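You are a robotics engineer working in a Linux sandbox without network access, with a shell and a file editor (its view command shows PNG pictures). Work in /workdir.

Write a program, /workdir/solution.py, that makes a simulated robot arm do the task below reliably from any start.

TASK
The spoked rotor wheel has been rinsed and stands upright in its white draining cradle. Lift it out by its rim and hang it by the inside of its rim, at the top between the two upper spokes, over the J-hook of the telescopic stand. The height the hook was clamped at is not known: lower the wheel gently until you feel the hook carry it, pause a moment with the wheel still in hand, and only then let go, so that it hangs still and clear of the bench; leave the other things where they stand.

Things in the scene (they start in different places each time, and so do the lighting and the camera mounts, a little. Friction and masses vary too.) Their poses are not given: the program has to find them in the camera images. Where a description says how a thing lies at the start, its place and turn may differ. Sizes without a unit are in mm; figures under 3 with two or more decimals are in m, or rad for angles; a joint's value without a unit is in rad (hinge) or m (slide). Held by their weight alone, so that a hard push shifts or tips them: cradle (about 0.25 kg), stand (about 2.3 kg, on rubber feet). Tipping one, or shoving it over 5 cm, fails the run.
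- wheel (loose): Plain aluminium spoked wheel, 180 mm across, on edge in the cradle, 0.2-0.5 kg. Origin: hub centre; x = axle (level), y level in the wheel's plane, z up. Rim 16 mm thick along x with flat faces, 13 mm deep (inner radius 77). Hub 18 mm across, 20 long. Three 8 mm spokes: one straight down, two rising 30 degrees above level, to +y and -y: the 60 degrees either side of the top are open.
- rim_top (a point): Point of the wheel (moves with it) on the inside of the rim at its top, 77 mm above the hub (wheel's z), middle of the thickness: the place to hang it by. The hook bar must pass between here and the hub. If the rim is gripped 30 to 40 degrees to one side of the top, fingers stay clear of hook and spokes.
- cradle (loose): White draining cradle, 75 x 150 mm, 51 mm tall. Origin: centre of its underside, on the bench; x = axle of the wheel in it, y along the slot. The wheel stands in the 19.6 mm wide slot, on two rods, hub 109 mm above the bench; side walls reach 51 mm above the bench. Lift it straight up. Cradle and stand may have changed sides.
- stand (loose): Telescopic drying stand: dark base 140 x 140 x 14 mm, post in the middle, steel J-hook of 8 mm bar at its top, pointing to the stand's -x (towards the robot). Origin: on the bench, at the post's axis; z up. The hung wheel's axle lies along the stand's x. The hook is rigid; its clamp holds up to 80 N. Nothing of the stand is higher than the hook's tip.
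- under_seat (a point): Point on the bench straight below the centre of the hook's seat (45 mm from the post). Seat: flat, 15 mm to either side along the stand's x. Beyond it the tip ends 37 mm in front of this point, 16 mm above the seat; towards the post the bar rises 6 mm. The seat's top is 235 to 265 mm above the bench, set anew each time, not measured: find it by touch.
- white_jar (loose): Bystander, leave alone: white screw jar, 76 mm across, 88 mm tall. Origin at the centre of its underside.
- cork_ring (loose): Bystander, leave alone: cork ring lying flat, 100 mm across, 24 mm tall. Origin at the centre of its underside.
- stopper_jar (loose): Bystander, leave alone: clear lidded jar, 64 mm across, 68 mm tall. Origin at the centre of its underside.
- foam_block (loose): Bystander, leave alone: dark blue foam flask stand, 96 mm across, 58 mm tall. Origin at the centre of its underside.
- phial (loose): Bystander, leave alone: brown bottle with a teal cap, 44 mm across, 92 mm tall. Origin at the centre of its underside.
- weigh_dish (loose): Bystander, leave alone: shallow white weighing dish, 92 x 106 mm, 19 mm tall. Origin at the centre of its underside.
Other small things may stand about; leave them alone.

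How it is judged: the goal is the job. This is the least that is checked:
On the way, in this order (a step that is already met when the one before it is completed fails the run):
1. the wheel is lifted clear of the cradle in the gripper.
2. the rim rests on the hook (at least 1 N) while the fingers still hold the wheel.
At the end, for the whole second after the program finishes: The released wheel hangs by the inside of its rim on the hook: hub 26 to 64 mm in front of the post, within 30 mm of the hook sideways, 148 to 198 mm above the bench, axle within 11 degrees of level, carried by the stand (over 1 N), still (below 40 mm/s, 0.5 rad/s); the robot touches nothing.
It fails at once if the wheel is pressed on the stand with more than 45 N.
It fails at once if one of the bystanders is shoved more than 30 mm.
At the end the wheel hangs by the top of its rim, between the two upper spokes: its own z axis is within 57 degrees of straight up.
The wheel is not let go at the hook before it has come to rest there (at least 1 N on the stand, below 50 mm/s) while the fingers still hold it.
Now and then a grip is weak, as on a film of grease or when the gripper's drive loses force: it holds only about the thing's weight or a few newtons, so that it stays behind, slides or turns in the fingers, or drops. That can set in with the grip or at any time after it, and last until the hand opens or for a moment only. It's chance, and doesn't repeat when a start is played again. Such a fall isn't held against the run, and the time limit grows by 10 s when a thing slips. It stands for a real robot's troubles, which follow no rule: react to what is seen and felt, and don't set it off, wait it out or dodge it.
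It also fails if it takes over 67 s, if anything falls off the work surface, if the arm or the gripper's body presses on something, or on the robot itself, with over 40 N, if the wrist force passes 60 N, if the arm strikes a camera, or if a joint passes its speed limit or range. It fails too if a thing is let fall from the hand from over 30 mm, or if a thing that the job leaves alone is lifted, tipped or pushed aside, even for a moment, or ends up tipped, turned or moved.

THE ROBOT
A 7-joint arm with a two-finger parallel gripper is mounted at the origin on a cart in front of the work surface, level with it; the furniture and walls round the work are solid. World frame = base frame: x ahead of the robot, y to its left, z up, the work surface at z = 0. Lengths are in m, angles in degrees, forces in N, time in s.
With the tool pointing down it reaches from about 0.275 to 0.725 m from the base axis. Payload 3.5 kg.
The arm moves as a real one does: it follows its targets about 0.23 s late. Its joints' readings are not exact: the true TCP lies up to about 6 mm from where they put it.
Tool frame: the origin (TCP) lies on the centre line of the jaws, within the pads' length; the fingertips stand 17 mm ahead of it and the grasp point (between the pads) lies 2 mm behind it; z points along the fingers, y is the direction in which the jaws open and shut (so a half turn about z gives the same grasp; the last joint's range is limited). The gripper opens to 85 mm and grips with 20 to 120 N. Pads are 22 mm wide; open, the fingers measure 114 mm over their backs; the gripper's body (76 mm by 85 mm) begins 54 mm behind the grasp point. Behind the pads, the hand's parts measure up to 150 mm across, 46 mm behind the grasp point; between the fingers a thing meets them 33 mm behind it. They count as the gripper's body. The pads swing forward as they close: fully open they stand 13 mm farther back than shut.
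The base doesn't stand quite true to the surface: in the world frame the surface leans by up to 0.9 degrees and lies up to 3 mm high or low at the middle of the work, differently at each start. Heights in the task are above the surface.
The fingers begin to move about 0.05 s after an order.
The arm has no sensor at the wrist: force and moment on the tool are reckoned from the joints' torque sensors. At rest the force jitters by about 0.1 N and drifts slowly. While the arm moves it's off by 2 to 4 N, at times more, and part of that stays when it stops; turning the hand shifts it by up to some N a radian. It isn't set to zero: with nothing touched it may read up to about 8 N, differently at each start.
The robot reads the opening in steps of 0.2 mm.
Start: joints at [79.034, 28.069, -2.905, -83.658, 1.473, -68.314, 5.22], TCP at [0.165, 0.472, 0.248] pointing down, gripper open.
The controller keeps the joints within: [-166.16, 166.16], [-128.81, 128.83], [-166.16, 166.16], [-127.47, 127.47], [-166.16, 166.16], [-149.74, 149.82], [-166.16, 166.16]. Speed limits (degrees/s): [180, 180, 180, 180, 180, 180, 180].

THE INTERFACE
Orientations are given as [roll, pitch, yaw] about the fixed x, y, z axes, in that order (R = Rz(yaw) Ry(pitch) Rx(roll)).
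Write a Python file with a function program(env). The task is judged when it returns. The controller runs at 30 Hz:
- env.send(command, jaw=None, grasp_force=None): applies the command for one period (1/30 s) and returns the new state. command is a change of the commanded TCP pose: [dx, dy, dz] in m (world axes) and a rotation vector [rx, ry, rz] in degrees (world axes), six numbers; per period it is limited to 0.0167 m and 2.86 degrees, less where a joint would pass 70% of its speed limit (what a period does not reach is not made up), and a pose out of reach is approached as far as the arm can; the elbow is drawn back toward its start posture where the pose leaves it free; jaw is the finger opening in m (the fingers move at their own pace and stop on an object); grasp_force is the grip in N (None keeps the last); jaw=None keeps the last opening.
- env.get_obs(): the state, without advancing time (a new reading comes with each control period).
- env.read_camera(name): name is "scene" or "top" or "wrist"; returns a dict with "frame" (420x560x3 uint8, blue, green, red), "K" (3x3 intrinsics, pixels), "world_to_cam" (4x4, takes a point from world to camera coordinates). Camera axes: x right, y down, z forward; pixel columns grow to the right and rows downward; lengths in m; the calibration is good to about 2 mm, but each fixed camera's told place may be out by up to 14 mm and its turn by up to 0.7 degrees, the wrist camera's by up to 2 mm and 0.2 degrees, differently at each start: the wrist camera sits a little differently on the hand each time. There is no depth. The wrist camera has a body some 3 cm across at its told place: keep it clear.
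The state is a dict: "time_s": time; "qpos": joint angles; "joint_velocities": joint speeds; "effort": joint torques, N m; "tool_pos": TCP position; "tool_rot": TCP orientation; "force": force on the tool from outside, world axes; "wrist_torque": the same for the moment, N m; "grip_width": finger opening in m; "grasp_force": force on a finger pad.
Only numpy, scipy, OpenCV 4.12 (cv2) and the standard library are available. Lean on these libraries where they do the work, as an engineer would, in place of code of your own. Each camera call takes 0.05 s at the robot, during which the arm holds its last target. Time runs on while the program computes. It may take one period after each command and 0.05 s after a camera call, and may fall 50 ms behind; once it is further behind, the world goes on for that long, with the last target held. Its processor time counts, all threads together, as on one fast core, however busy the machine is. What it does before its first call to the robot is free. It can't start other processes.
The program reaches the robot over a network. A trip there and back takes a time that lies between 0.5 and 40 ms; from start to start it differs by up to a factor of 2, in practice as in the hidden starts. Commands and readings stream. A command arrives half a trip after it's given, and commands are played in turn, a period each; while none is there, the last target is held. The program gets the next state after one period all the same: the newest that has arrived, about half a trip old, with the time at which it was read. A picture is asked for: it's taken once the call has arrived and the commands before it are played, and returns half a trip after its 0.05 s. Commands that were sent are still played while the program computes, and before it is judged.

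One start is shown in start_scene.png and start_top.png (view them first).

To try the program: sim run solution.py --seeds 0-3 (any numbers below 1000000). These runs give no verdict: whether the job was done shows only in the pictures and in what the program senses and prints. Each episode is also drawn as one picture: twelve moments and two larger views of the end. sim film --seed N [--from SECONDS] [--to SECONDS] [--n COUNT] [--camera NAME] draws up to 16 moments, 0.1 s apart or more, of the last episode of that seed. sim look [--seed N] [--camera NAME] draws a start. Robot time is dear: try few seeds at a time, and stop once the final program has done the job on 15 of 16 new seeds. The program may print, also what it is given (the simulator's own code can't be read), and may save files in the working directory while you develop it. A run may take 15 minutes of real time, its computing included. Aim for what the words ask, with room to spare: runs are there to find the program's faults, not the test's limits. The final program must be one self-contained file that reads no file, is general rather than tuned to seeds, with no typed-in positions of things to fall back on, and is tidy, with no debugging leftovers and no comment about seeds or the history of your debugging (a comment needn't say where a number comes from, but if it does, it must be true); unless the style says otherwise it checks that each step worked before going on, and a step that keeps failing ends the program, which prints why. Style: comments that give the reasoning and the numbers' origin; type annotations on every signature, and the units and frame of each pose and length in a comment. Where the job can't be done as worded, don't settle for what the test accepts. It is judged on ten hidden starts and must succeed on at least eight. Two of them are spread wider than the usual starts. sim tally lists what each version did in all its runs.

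View /workdir/start_scene.png

View /workdir/start_top.png

```bash
cd /workdir; ls -la; sim --help; nproc; python3 -V
```

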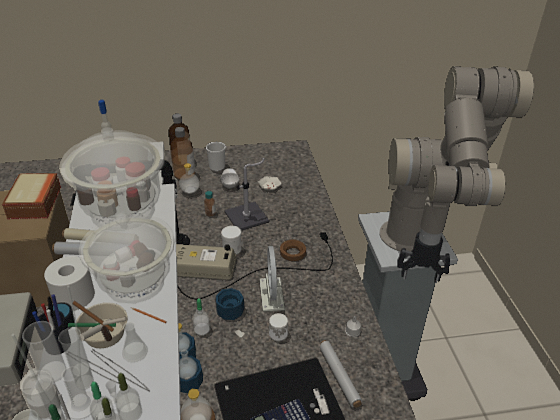

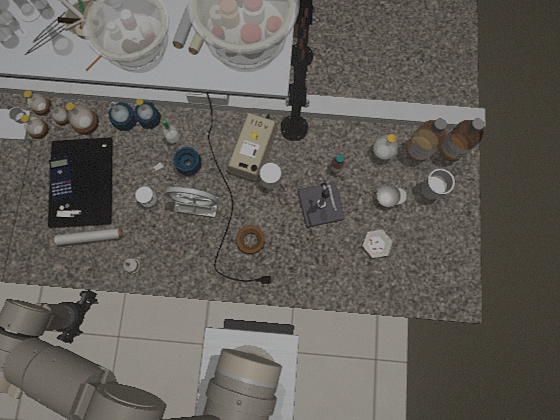

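```text
total 808
drwxr-xr-x  3 agent agent   4096 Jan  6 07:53 .
drwxr-xr-x 23 root  root    4096 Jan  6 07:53 ..
drwxr-xr-x  2 agent agent   4096 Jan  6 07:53 pics
-rw-r--r--  1 agent agent 370318 Jan  1  1970 start_scene.png
-rw-r--r--  1 agent agent 439408 Jan  1  1970 start_top.png
usage: sim [-h] {run,look,film,tally} ...

positional arguments:
  {run,look,film,tally}

options:
  -h, --help            show this help message and exit
4
Python 3.13.15
```

```bash
cd /workdir; for c in run look film tally; do sim $c --help; done; sim look --seed 1; sim look --seed 1 --camera wrist; ls pics; python3 -c "import scipy,numpy;print(scipy.__version__,numpy.__version__)"; python3 -c "import matplotlib"
```

```text
usage: sim run [-h] [--seeds SEEDS] [--film] program

positional arguments:
  program

options:
  -h, --help     show this help message and exit
  --seeds SEEDS
  --film
usage: sim look [-h] [--seed SEED] [--camera CAMERA]

options:
  -h, --help       show this help message and exit
  --seed SEED
  --camera CAMERA
usage: sim film [-h] [--seed SEED] [--from START] [--to STOP] [--n N]
                [--camera CAMERA]

options:
  -h, --help       show this help message and exit
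  --seed SEED
  --from START
  --to STOP
  --n N
  --camera CAMERA
usage: sim tally [-h] [program]

positional arguments:
  program

options:
  -h, --help  show this help message and exit
picture: /workdir/pics/look_1.png
picture: /workdir/pics/look_2.png
look_1.png
look_2.png
1.16.1 2.3.5
Traceback (most recent call last):
  File "<string>", line 1, in <module>
    import matplotlib
ModuleNotFoundError: No module named 'matplotlib'
```

View /workdir/pics/look_1.png

View /workdir/pics/look_2.png

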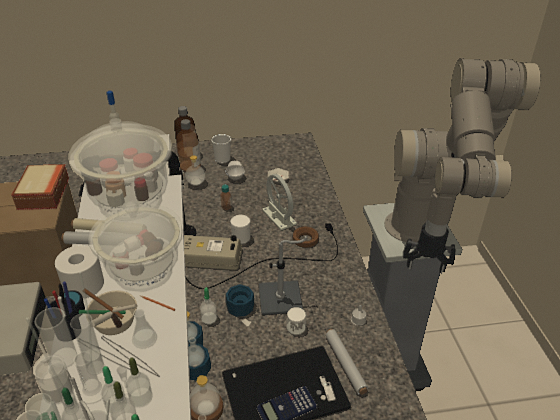

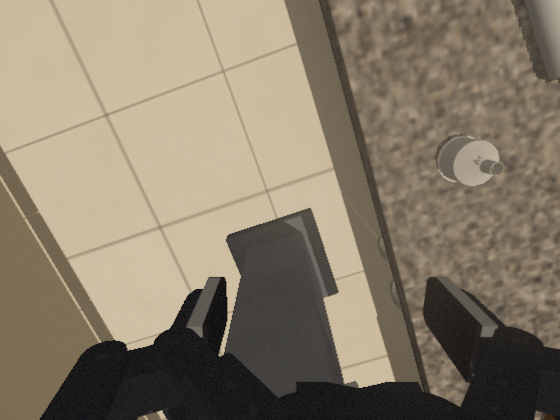

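```bash
cd /workdir; mkdir -p d; cat > probe0.py <<'E'
import numpy as np, pickle, glob, time
def program(env):
    o=env.get_obs()
    d={n:env.read_camera(n) for n in ("scene","top","wrist")}
    d['obs']=o
    k=len(glob.glob('/workdir/d/s*.pkl'))
    import os
    pickle.dump(d,open('/workdir/d/s_%d_%d.pkl'%(time.time()*1000,os.getpid()),'wb'))
    np.set_printoptions(precision=4,suppress=True)
    print(o)
    for n in ("scene","top","wrist"):
        print(n,d[n]['K'].ravel(),'\n',np.linalg.inv(d[n]['world_to_cam']))
E
time sim run probe0.py --seeds 0-11 > o.txt; head -70 o.txt; ls d pics
```

```text
seed 0: ran (1.5 s)
  peaks (forces smoothed over 0.04 s; joint_speed as a share of its limit): {'wrist_N': 0.06, 'joint_speed': 0.0}
  printed:
    {'time_s': 0.0, 'qpos': array([ 79.0341,  28.0719,  -2.8026, -83.6632,   1.5304, -68.312 ,
             5.2198]), 'joint_velocities': array([-0.0611, -0.0706, -0.0585,  0.0718,  0.0742,  0.1855,  0.0376]), 'effort': array([  0.934 , -78.2477,  -7.5007,  26.9793,  -1.5284,  -1.44  ,
            -0.207 ]), 'tool_pos': array([0.1641, 0.4724, 0.248 ]), 'tool_rot': array([-179.8982,    0.0219,   70.7754]), 'force': array([ 2.7012,  3.5752, -5.8853]), 'wrist_torque': array([ 0.4528, -0.6993, -0.2191]), 'grasp_force': 0.0, 'grip_width': 0.085324}
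    scene [561.6887   0.     270.6859   0.     561.6887 207.7674   0.       0.
       1.    ] 
     [[-0.9835  0.1202 -0.1351  0.7833]
     [ 0.1806  0.6097 -0.7718  1.5766]
     [-0.0104 -0.7834 -0.6214  1.4432]
     [ 0.      0.      0.      1.    ]]
    top [463.7181   0.     273.0436   0.     463.7181 207.3428   0.       0.
       1.    ] 
     [[-0.009  -0.9773  0.2119  0.2244]
     [-0.9999  0.0104  0.0058 -0.0504]
     [-0.0079 -0.2118 -0.9773  1.623 ]
     [ 0.      0.      0.      1.    ]]
    wrist [336.5217   0.     281.1887   0.     336.5217 216.253    0.       0.
       1.    ] 
     [[ 0.944  -0.3147 -0.0986  0.1688]
     [-0.3298 -0.9032 -0.2746  0.5499]
     [-0.0027  0.2918 -0.9565  0.3727]
     [ 0.      0.      0.      1.    ]]
seed 1: ran (1.59 s, 0.09 s of it while the program computed)
  peaks (forces smoothed over 0.04 s; joint_speed as a share of its limit): {'wrist_N': 0.17, 'joint_speed': 0.0}
  printed:
    {'time_s': 0.0, 'qpos': array([ 79.0441,  28.5167,  -2.7985, -83.6682,   1.532 , -68.3123,
             5.2196]), 'joint_velocities': array([-0.0398,  0.0738,  0.2686,  0.0929,  0.1067,  0.1013,  0.0841]), 'effort': array([  0.1449, -64.9787,  -6.6078,  29.4173,  -2.14  ,   0.9476,
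            -0.2202]), 'tool_pos': array([0.1638, 0.4716, 0.2441]), 'tool_rot': array([-179.9591,    0.4679,   70.7883]), 'force': array([ 0.0858, -4.5608, -1.5487]), 'wrist_torque': array([-0.2222,  0.0614, -0.2228]), 'grasp_force': 0.0, 'grip_width': 0.085324}
    scene [561.6887   0.     270.6859   0.     561.6887 207.7674   0.       0.
       1.    ] 
     [[-0.9895  0.0817 -0.1191  0.8202]
     [ 0.1442  0.6133 -0.7766  1.6104]
     [ 0.0096 -0.7856 -0.6186  1.417 ]
     [ 0.      0.      0.      1.    ]]
    top [463.7181   0.     273.0436   0.     463.7181 207.3428   0.       0.
       1.    ] 
     [[-0.0187 -0.9835  0.18    0.2339]
     [-0.9998  0.0189 -0.0009 -0.0432]
     [-0.0025 -0.1799 -0.9837  1.613 ]
     [ 0.      0.      0.      1.    ]]
    wrist [336.5217   0.     281.1887   0.     336.5217 216.253    0.       0.
       1.    ] 
     [[ 0.9441 -0.3141 -0.1     0.1687]
     [-0.3296 -0.9011 -0.2819  0.5501]
     [-0.0016  0.2991 -0.9542  0.3682]
     [ 0.      0.      0.      1.    ]]
seed 2: ran (1.48 s)
  peaks (forces smoothed over 0.04 s; joint_speed as a share of its limit): {'wrist_N': 0.17, 'joint_speed': 0.0}
  printed:
    {'time_s': 0.0, 'qpos': array([ 79.0326,  28.5229,  -2.802 , -83.6681,   1.5306, -68.3105,
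             5.2197]), 'joint_velocities': array([ 0.1632,  0.145 ,  0.1739, -0.151 ,  0.0903,  0.0721,  0.0185]), 'effort': array([  0.1631, -67.6174,  -8.0467,  28.9041,  -2.7645,  -0.0487,
            -0.0595]), 'tool_pos': array([0.1639, 0.4716, 0.2441]), 'tool_rot': array([-179.9628,    0.4718,   70.7742]), 'force': array([-0.2164, -0.7904, -5.3573]), 'wrist_torque': array([ 0.2006,  0.3717, -0.0654]), 'grasp_force': 0.0, 'grip_width': 0.085324}
    scene [561.6887   0.     270.6859   0.     561.6887 207.7674   0.       0.
       1.    ] 
     [[-0.9893  0.0882 -0.1159  0.7719]
     [ 0.1456  0.6247 -0.7671  1.5798]
     [ 0.0048 -0.7758 -0.6309  1.4447]
     [ 0.      0.      0.      1.    ]]
    top [463.7181   0.     273.0436   0.     463.7181 207.3428   0.       0.
       1.    ] 
     [[-0.0264 -0.9764  0.2146  0.2028]
     [-0.9994  0.0302  0.0145 -0.073 ]
     [-0.0206 -0.2141 -0.9766  1.6455]
     [ 0.      0.      0.      1.    ]]
    wrist [336.5217   0.     281.1887   0.     336.5217 216.253    0.       0.
       1.    ] 
     [[ 0.944  -0.3143 -0.1001  0.1689]
     [-0.3299 -0.9009 -0.282   0.55  ]
d:
s_1799222146049_972.pkl
s_1799222148577_974.pkl
s_1799222148825_976.pkl
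s_1799222150913_971.pkl
s_1799222163535_1005.pkl
s_1799222169477_1008.pkl
s_1799222174382_1011.pkl
s_1799222175170_1019.pkl
s_1799222180628_1028.pkl
s_1799222182010_1041.pkl
s_1799222186834_1057.pkl
s_1799222186934_1049.pkl

pics:
look_1.png
look_2.png

real	1m21.066s
user	0m0.049s
sys	0m0.012s
```

```bash
cd /workdir; cat > v.py <<'E'
import pickle,glob,cv2,numpy as np
T=[];S=[]
for f in sorted(glob.glob('d/s_*.pkl')):
    d=pickle.load(open(f,'rb'))
    T.append(cv2.resize(d['top']['frame'][100:300,120:420],None,fx=1.7,fy=1.7,interpolation=cv2.INTER_CUBIC))
    S.append(cv2.resize(d['scene']['frame'][130:370,160:380],None,fx=2,fy=2,interpolation=cv2.INTER_CUBIC))
cv2.imwrite('t.png',np.vstack([np.hstack(T[i:i+3]) for i in range(0,12,3)]))
cv2.imwrite('s.png',np.vstack([np.hstack(S[i:i+4]) for i in range(0,12,4)]))
from scipy.spatial.transform import Rotation as R
np.set_printoptions(precision=4,suppress=True)
for f in sorted(glob.glob('d/s_*.pkl'))[:4]:
    d=pickle.load(open(f,'rb'));o=d['obs']
    M=np.eye(4);M[:3,:3]=R.from_euler('xyz',o['tool_rot'],degrees=True).as_matrix();M[:3,3]=o['tool_pos']
    print(np.linalg.inv(M)@np.linalg.inv(d['wrist']['world_to_cam']))
E
python3 v.py
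```

View /workdir/t.png

View /workdir/s.png

```text
[[-0.0006 -0.9566 -0.2913  0.0747]
 [ 1.     -0.0003 -0.001  -0.0213]
 [ 0.0009 -0.2913  0.9566 -0.1247]
 [ 0.      0.      0.      1.    ]]
[[-0.0006 -0.9566 -0.2913  0.0747]
 [ 1.     -0.0003 -0.001  -0.0213]
 [ 0.0009 -0.2913  0.9566 -0.1247]
 [ 0.      0.      0.      1.    ]]
[[-0.0006 -0.9566 -0.2914  0.0747]
 [ 1.     -0.0003 -0.001  -0.0213]
 [ 0.0009 -0.2914  0.9566 -0.1247]
 [ 0.      0.      0.      1.    ]]
[[-0.0006 -0.9566 -0.2914  0.0747]
 [ 1.     -0.0003 -0.001  -0.0213]
 [ 0.0009 -0.2914  0.9566 -0.1247]
 [ 0.      0.      0.      1.    ]]
```

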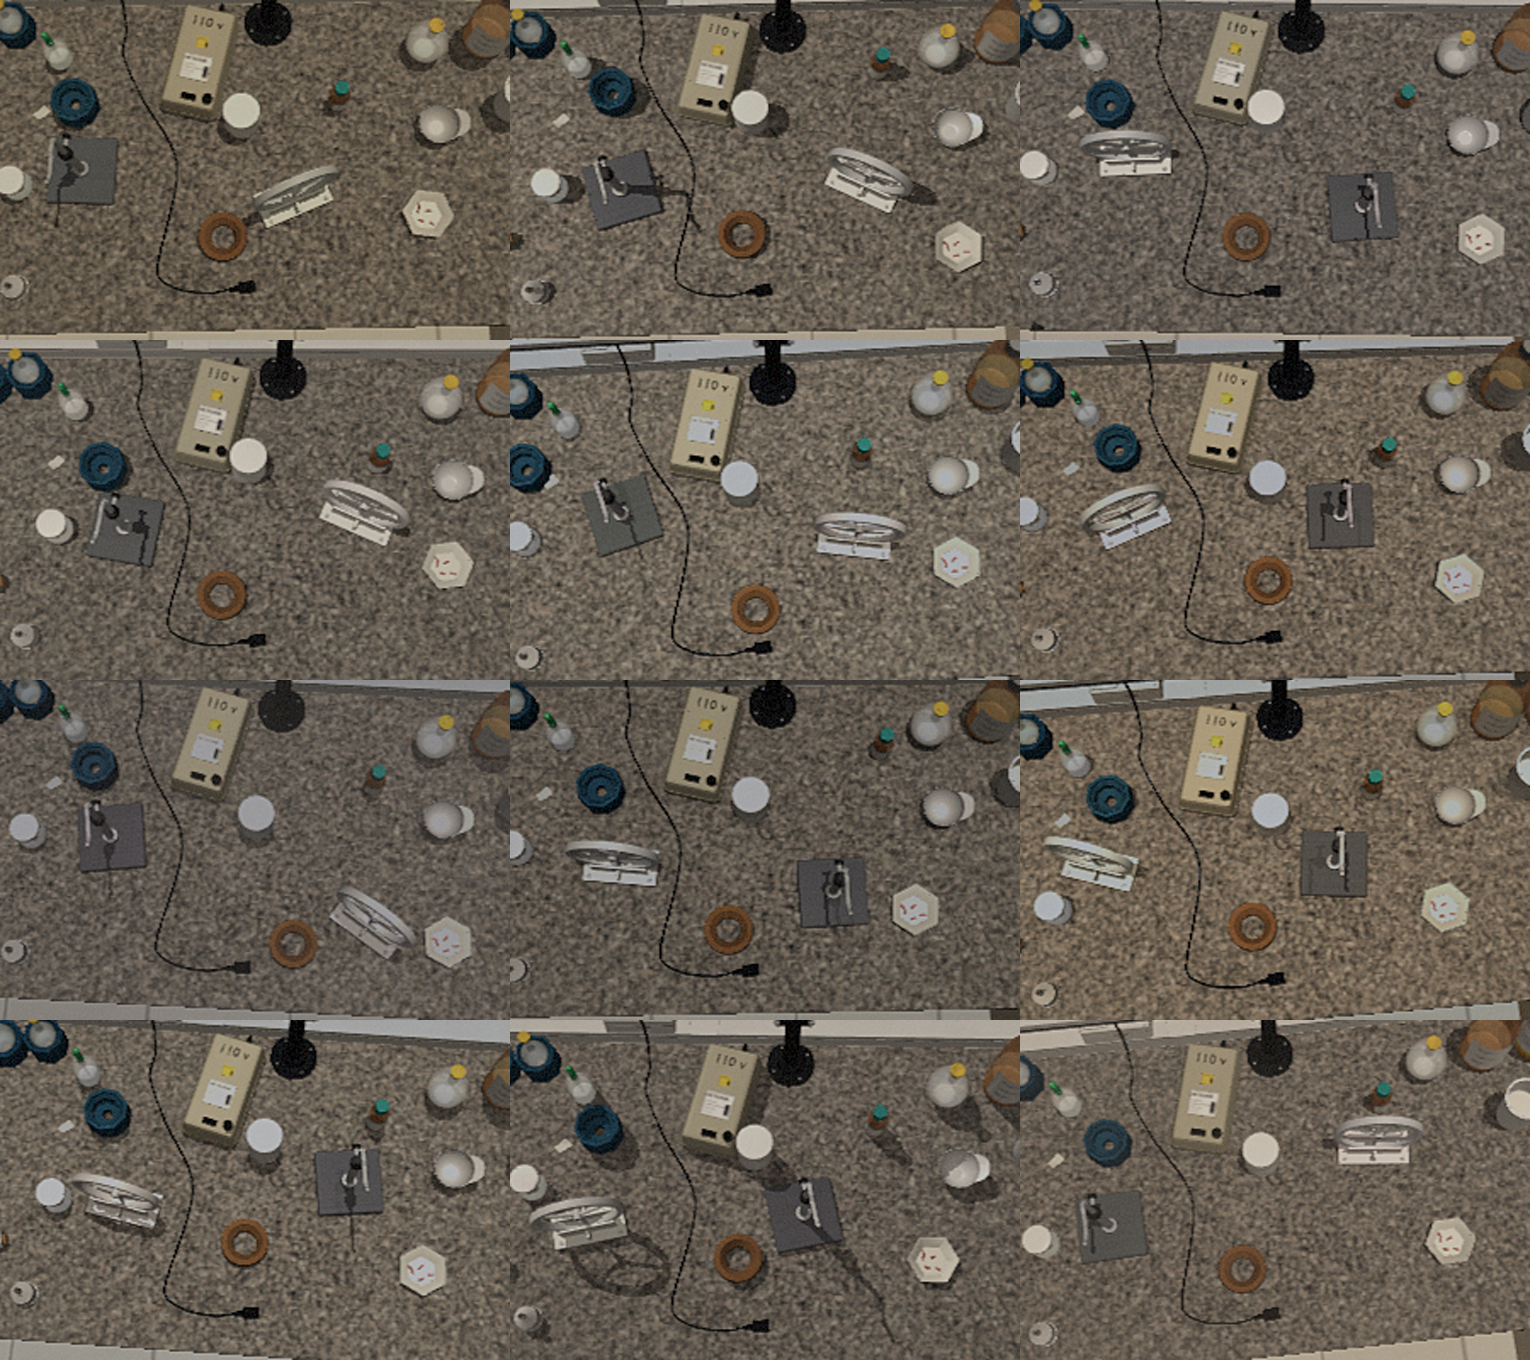

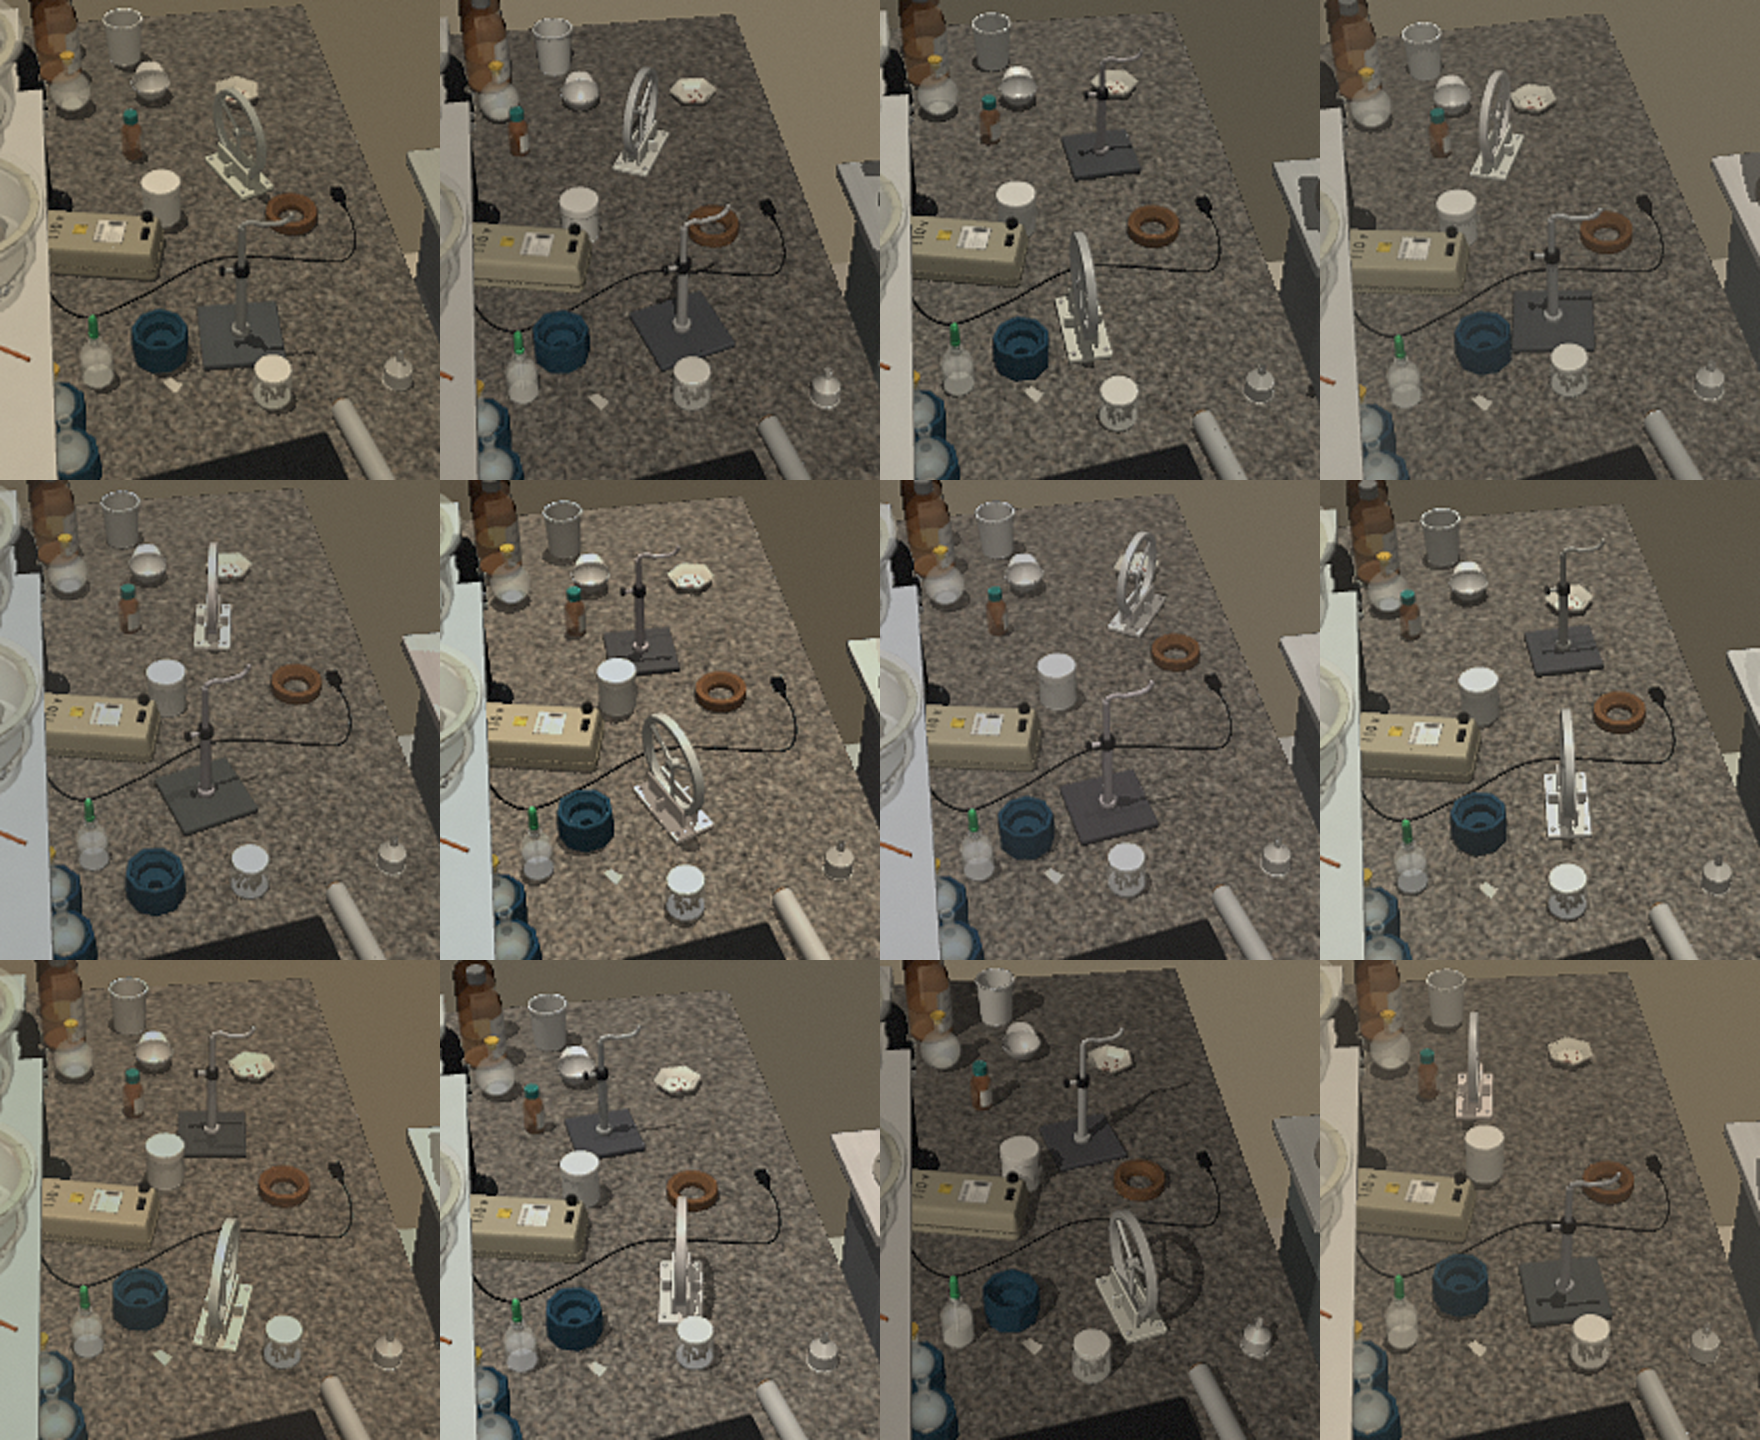

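```bash
cd /workdir; cat > v.py <<'E'
import pickle,glob,cv2,numpy as np
def rect(c,z,res=.003):
    P=c['K']@c['world_to_cam'][:3]
    A=np.array([[0,-res,.8],[-res,0,.5],[0,0,z],[0,0,1]])
    return cv2.warpPerspective(c['frame'],P@A,(int(1/res),int(.55/res)),flags=cv2.INTER_LINEAR|cv2.WARP_INVERSE_MAP)
rows=[]
for f in sorted(glob.glob('d/s_*.pkl'))[3:11]:
    d=pickle.load(open(f,'rb'))
    r=rect(d['top'],.01); g=cv2.GaussianBlur(r.astype(np.float32),(0,0),1)+4
    ch=np.log(g[...,2]/g[...,0]); m=np.median(ch); print(m,np.median(g,axis=(0,1)))
    L=np.log(r.astype(np.float32).mean(2)+4); L-=np.median(L)
    tex=np.sqrt(cv2.GaussianBlur((cv2.GaussianBlur(L,(0,0),.7)-cv2.GaussianBlur(L,(0,0),2))**2,(0,0),1.5))
    G=lambda a:cv2.cvtColor(np.clip(a*255,0,255).astype(np.uint8),cv2.COLOR_GRAY2BGR)
    rows.append(np.hstack([r,G((m-ch)/.4+.2),G(L/1.5+.4),G(tex*10)]))
cv2.imwrite('t.png',np.vstack(rows))
E
python3 v.py
```

View /workdir/t.png

```text
0.18976082 [ 84.40338   94.419754 102.425316]
0.20029053 [ 92.60298  104.56106  113.587524]
0.25158232 [ 87.58191 101.35473 112.99789]
0.16209859 [83.37327 91.04027 98.45827]
0.18966311 [78.823524 88.0016   95.68264 ]
0.29074353 [ 87.06278 103.4283  116.86696]
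0.2011093 [ 87.750336  98.85075  107.766426]
0.1918359 [80.98647  90.273445 98.55607 ]
```

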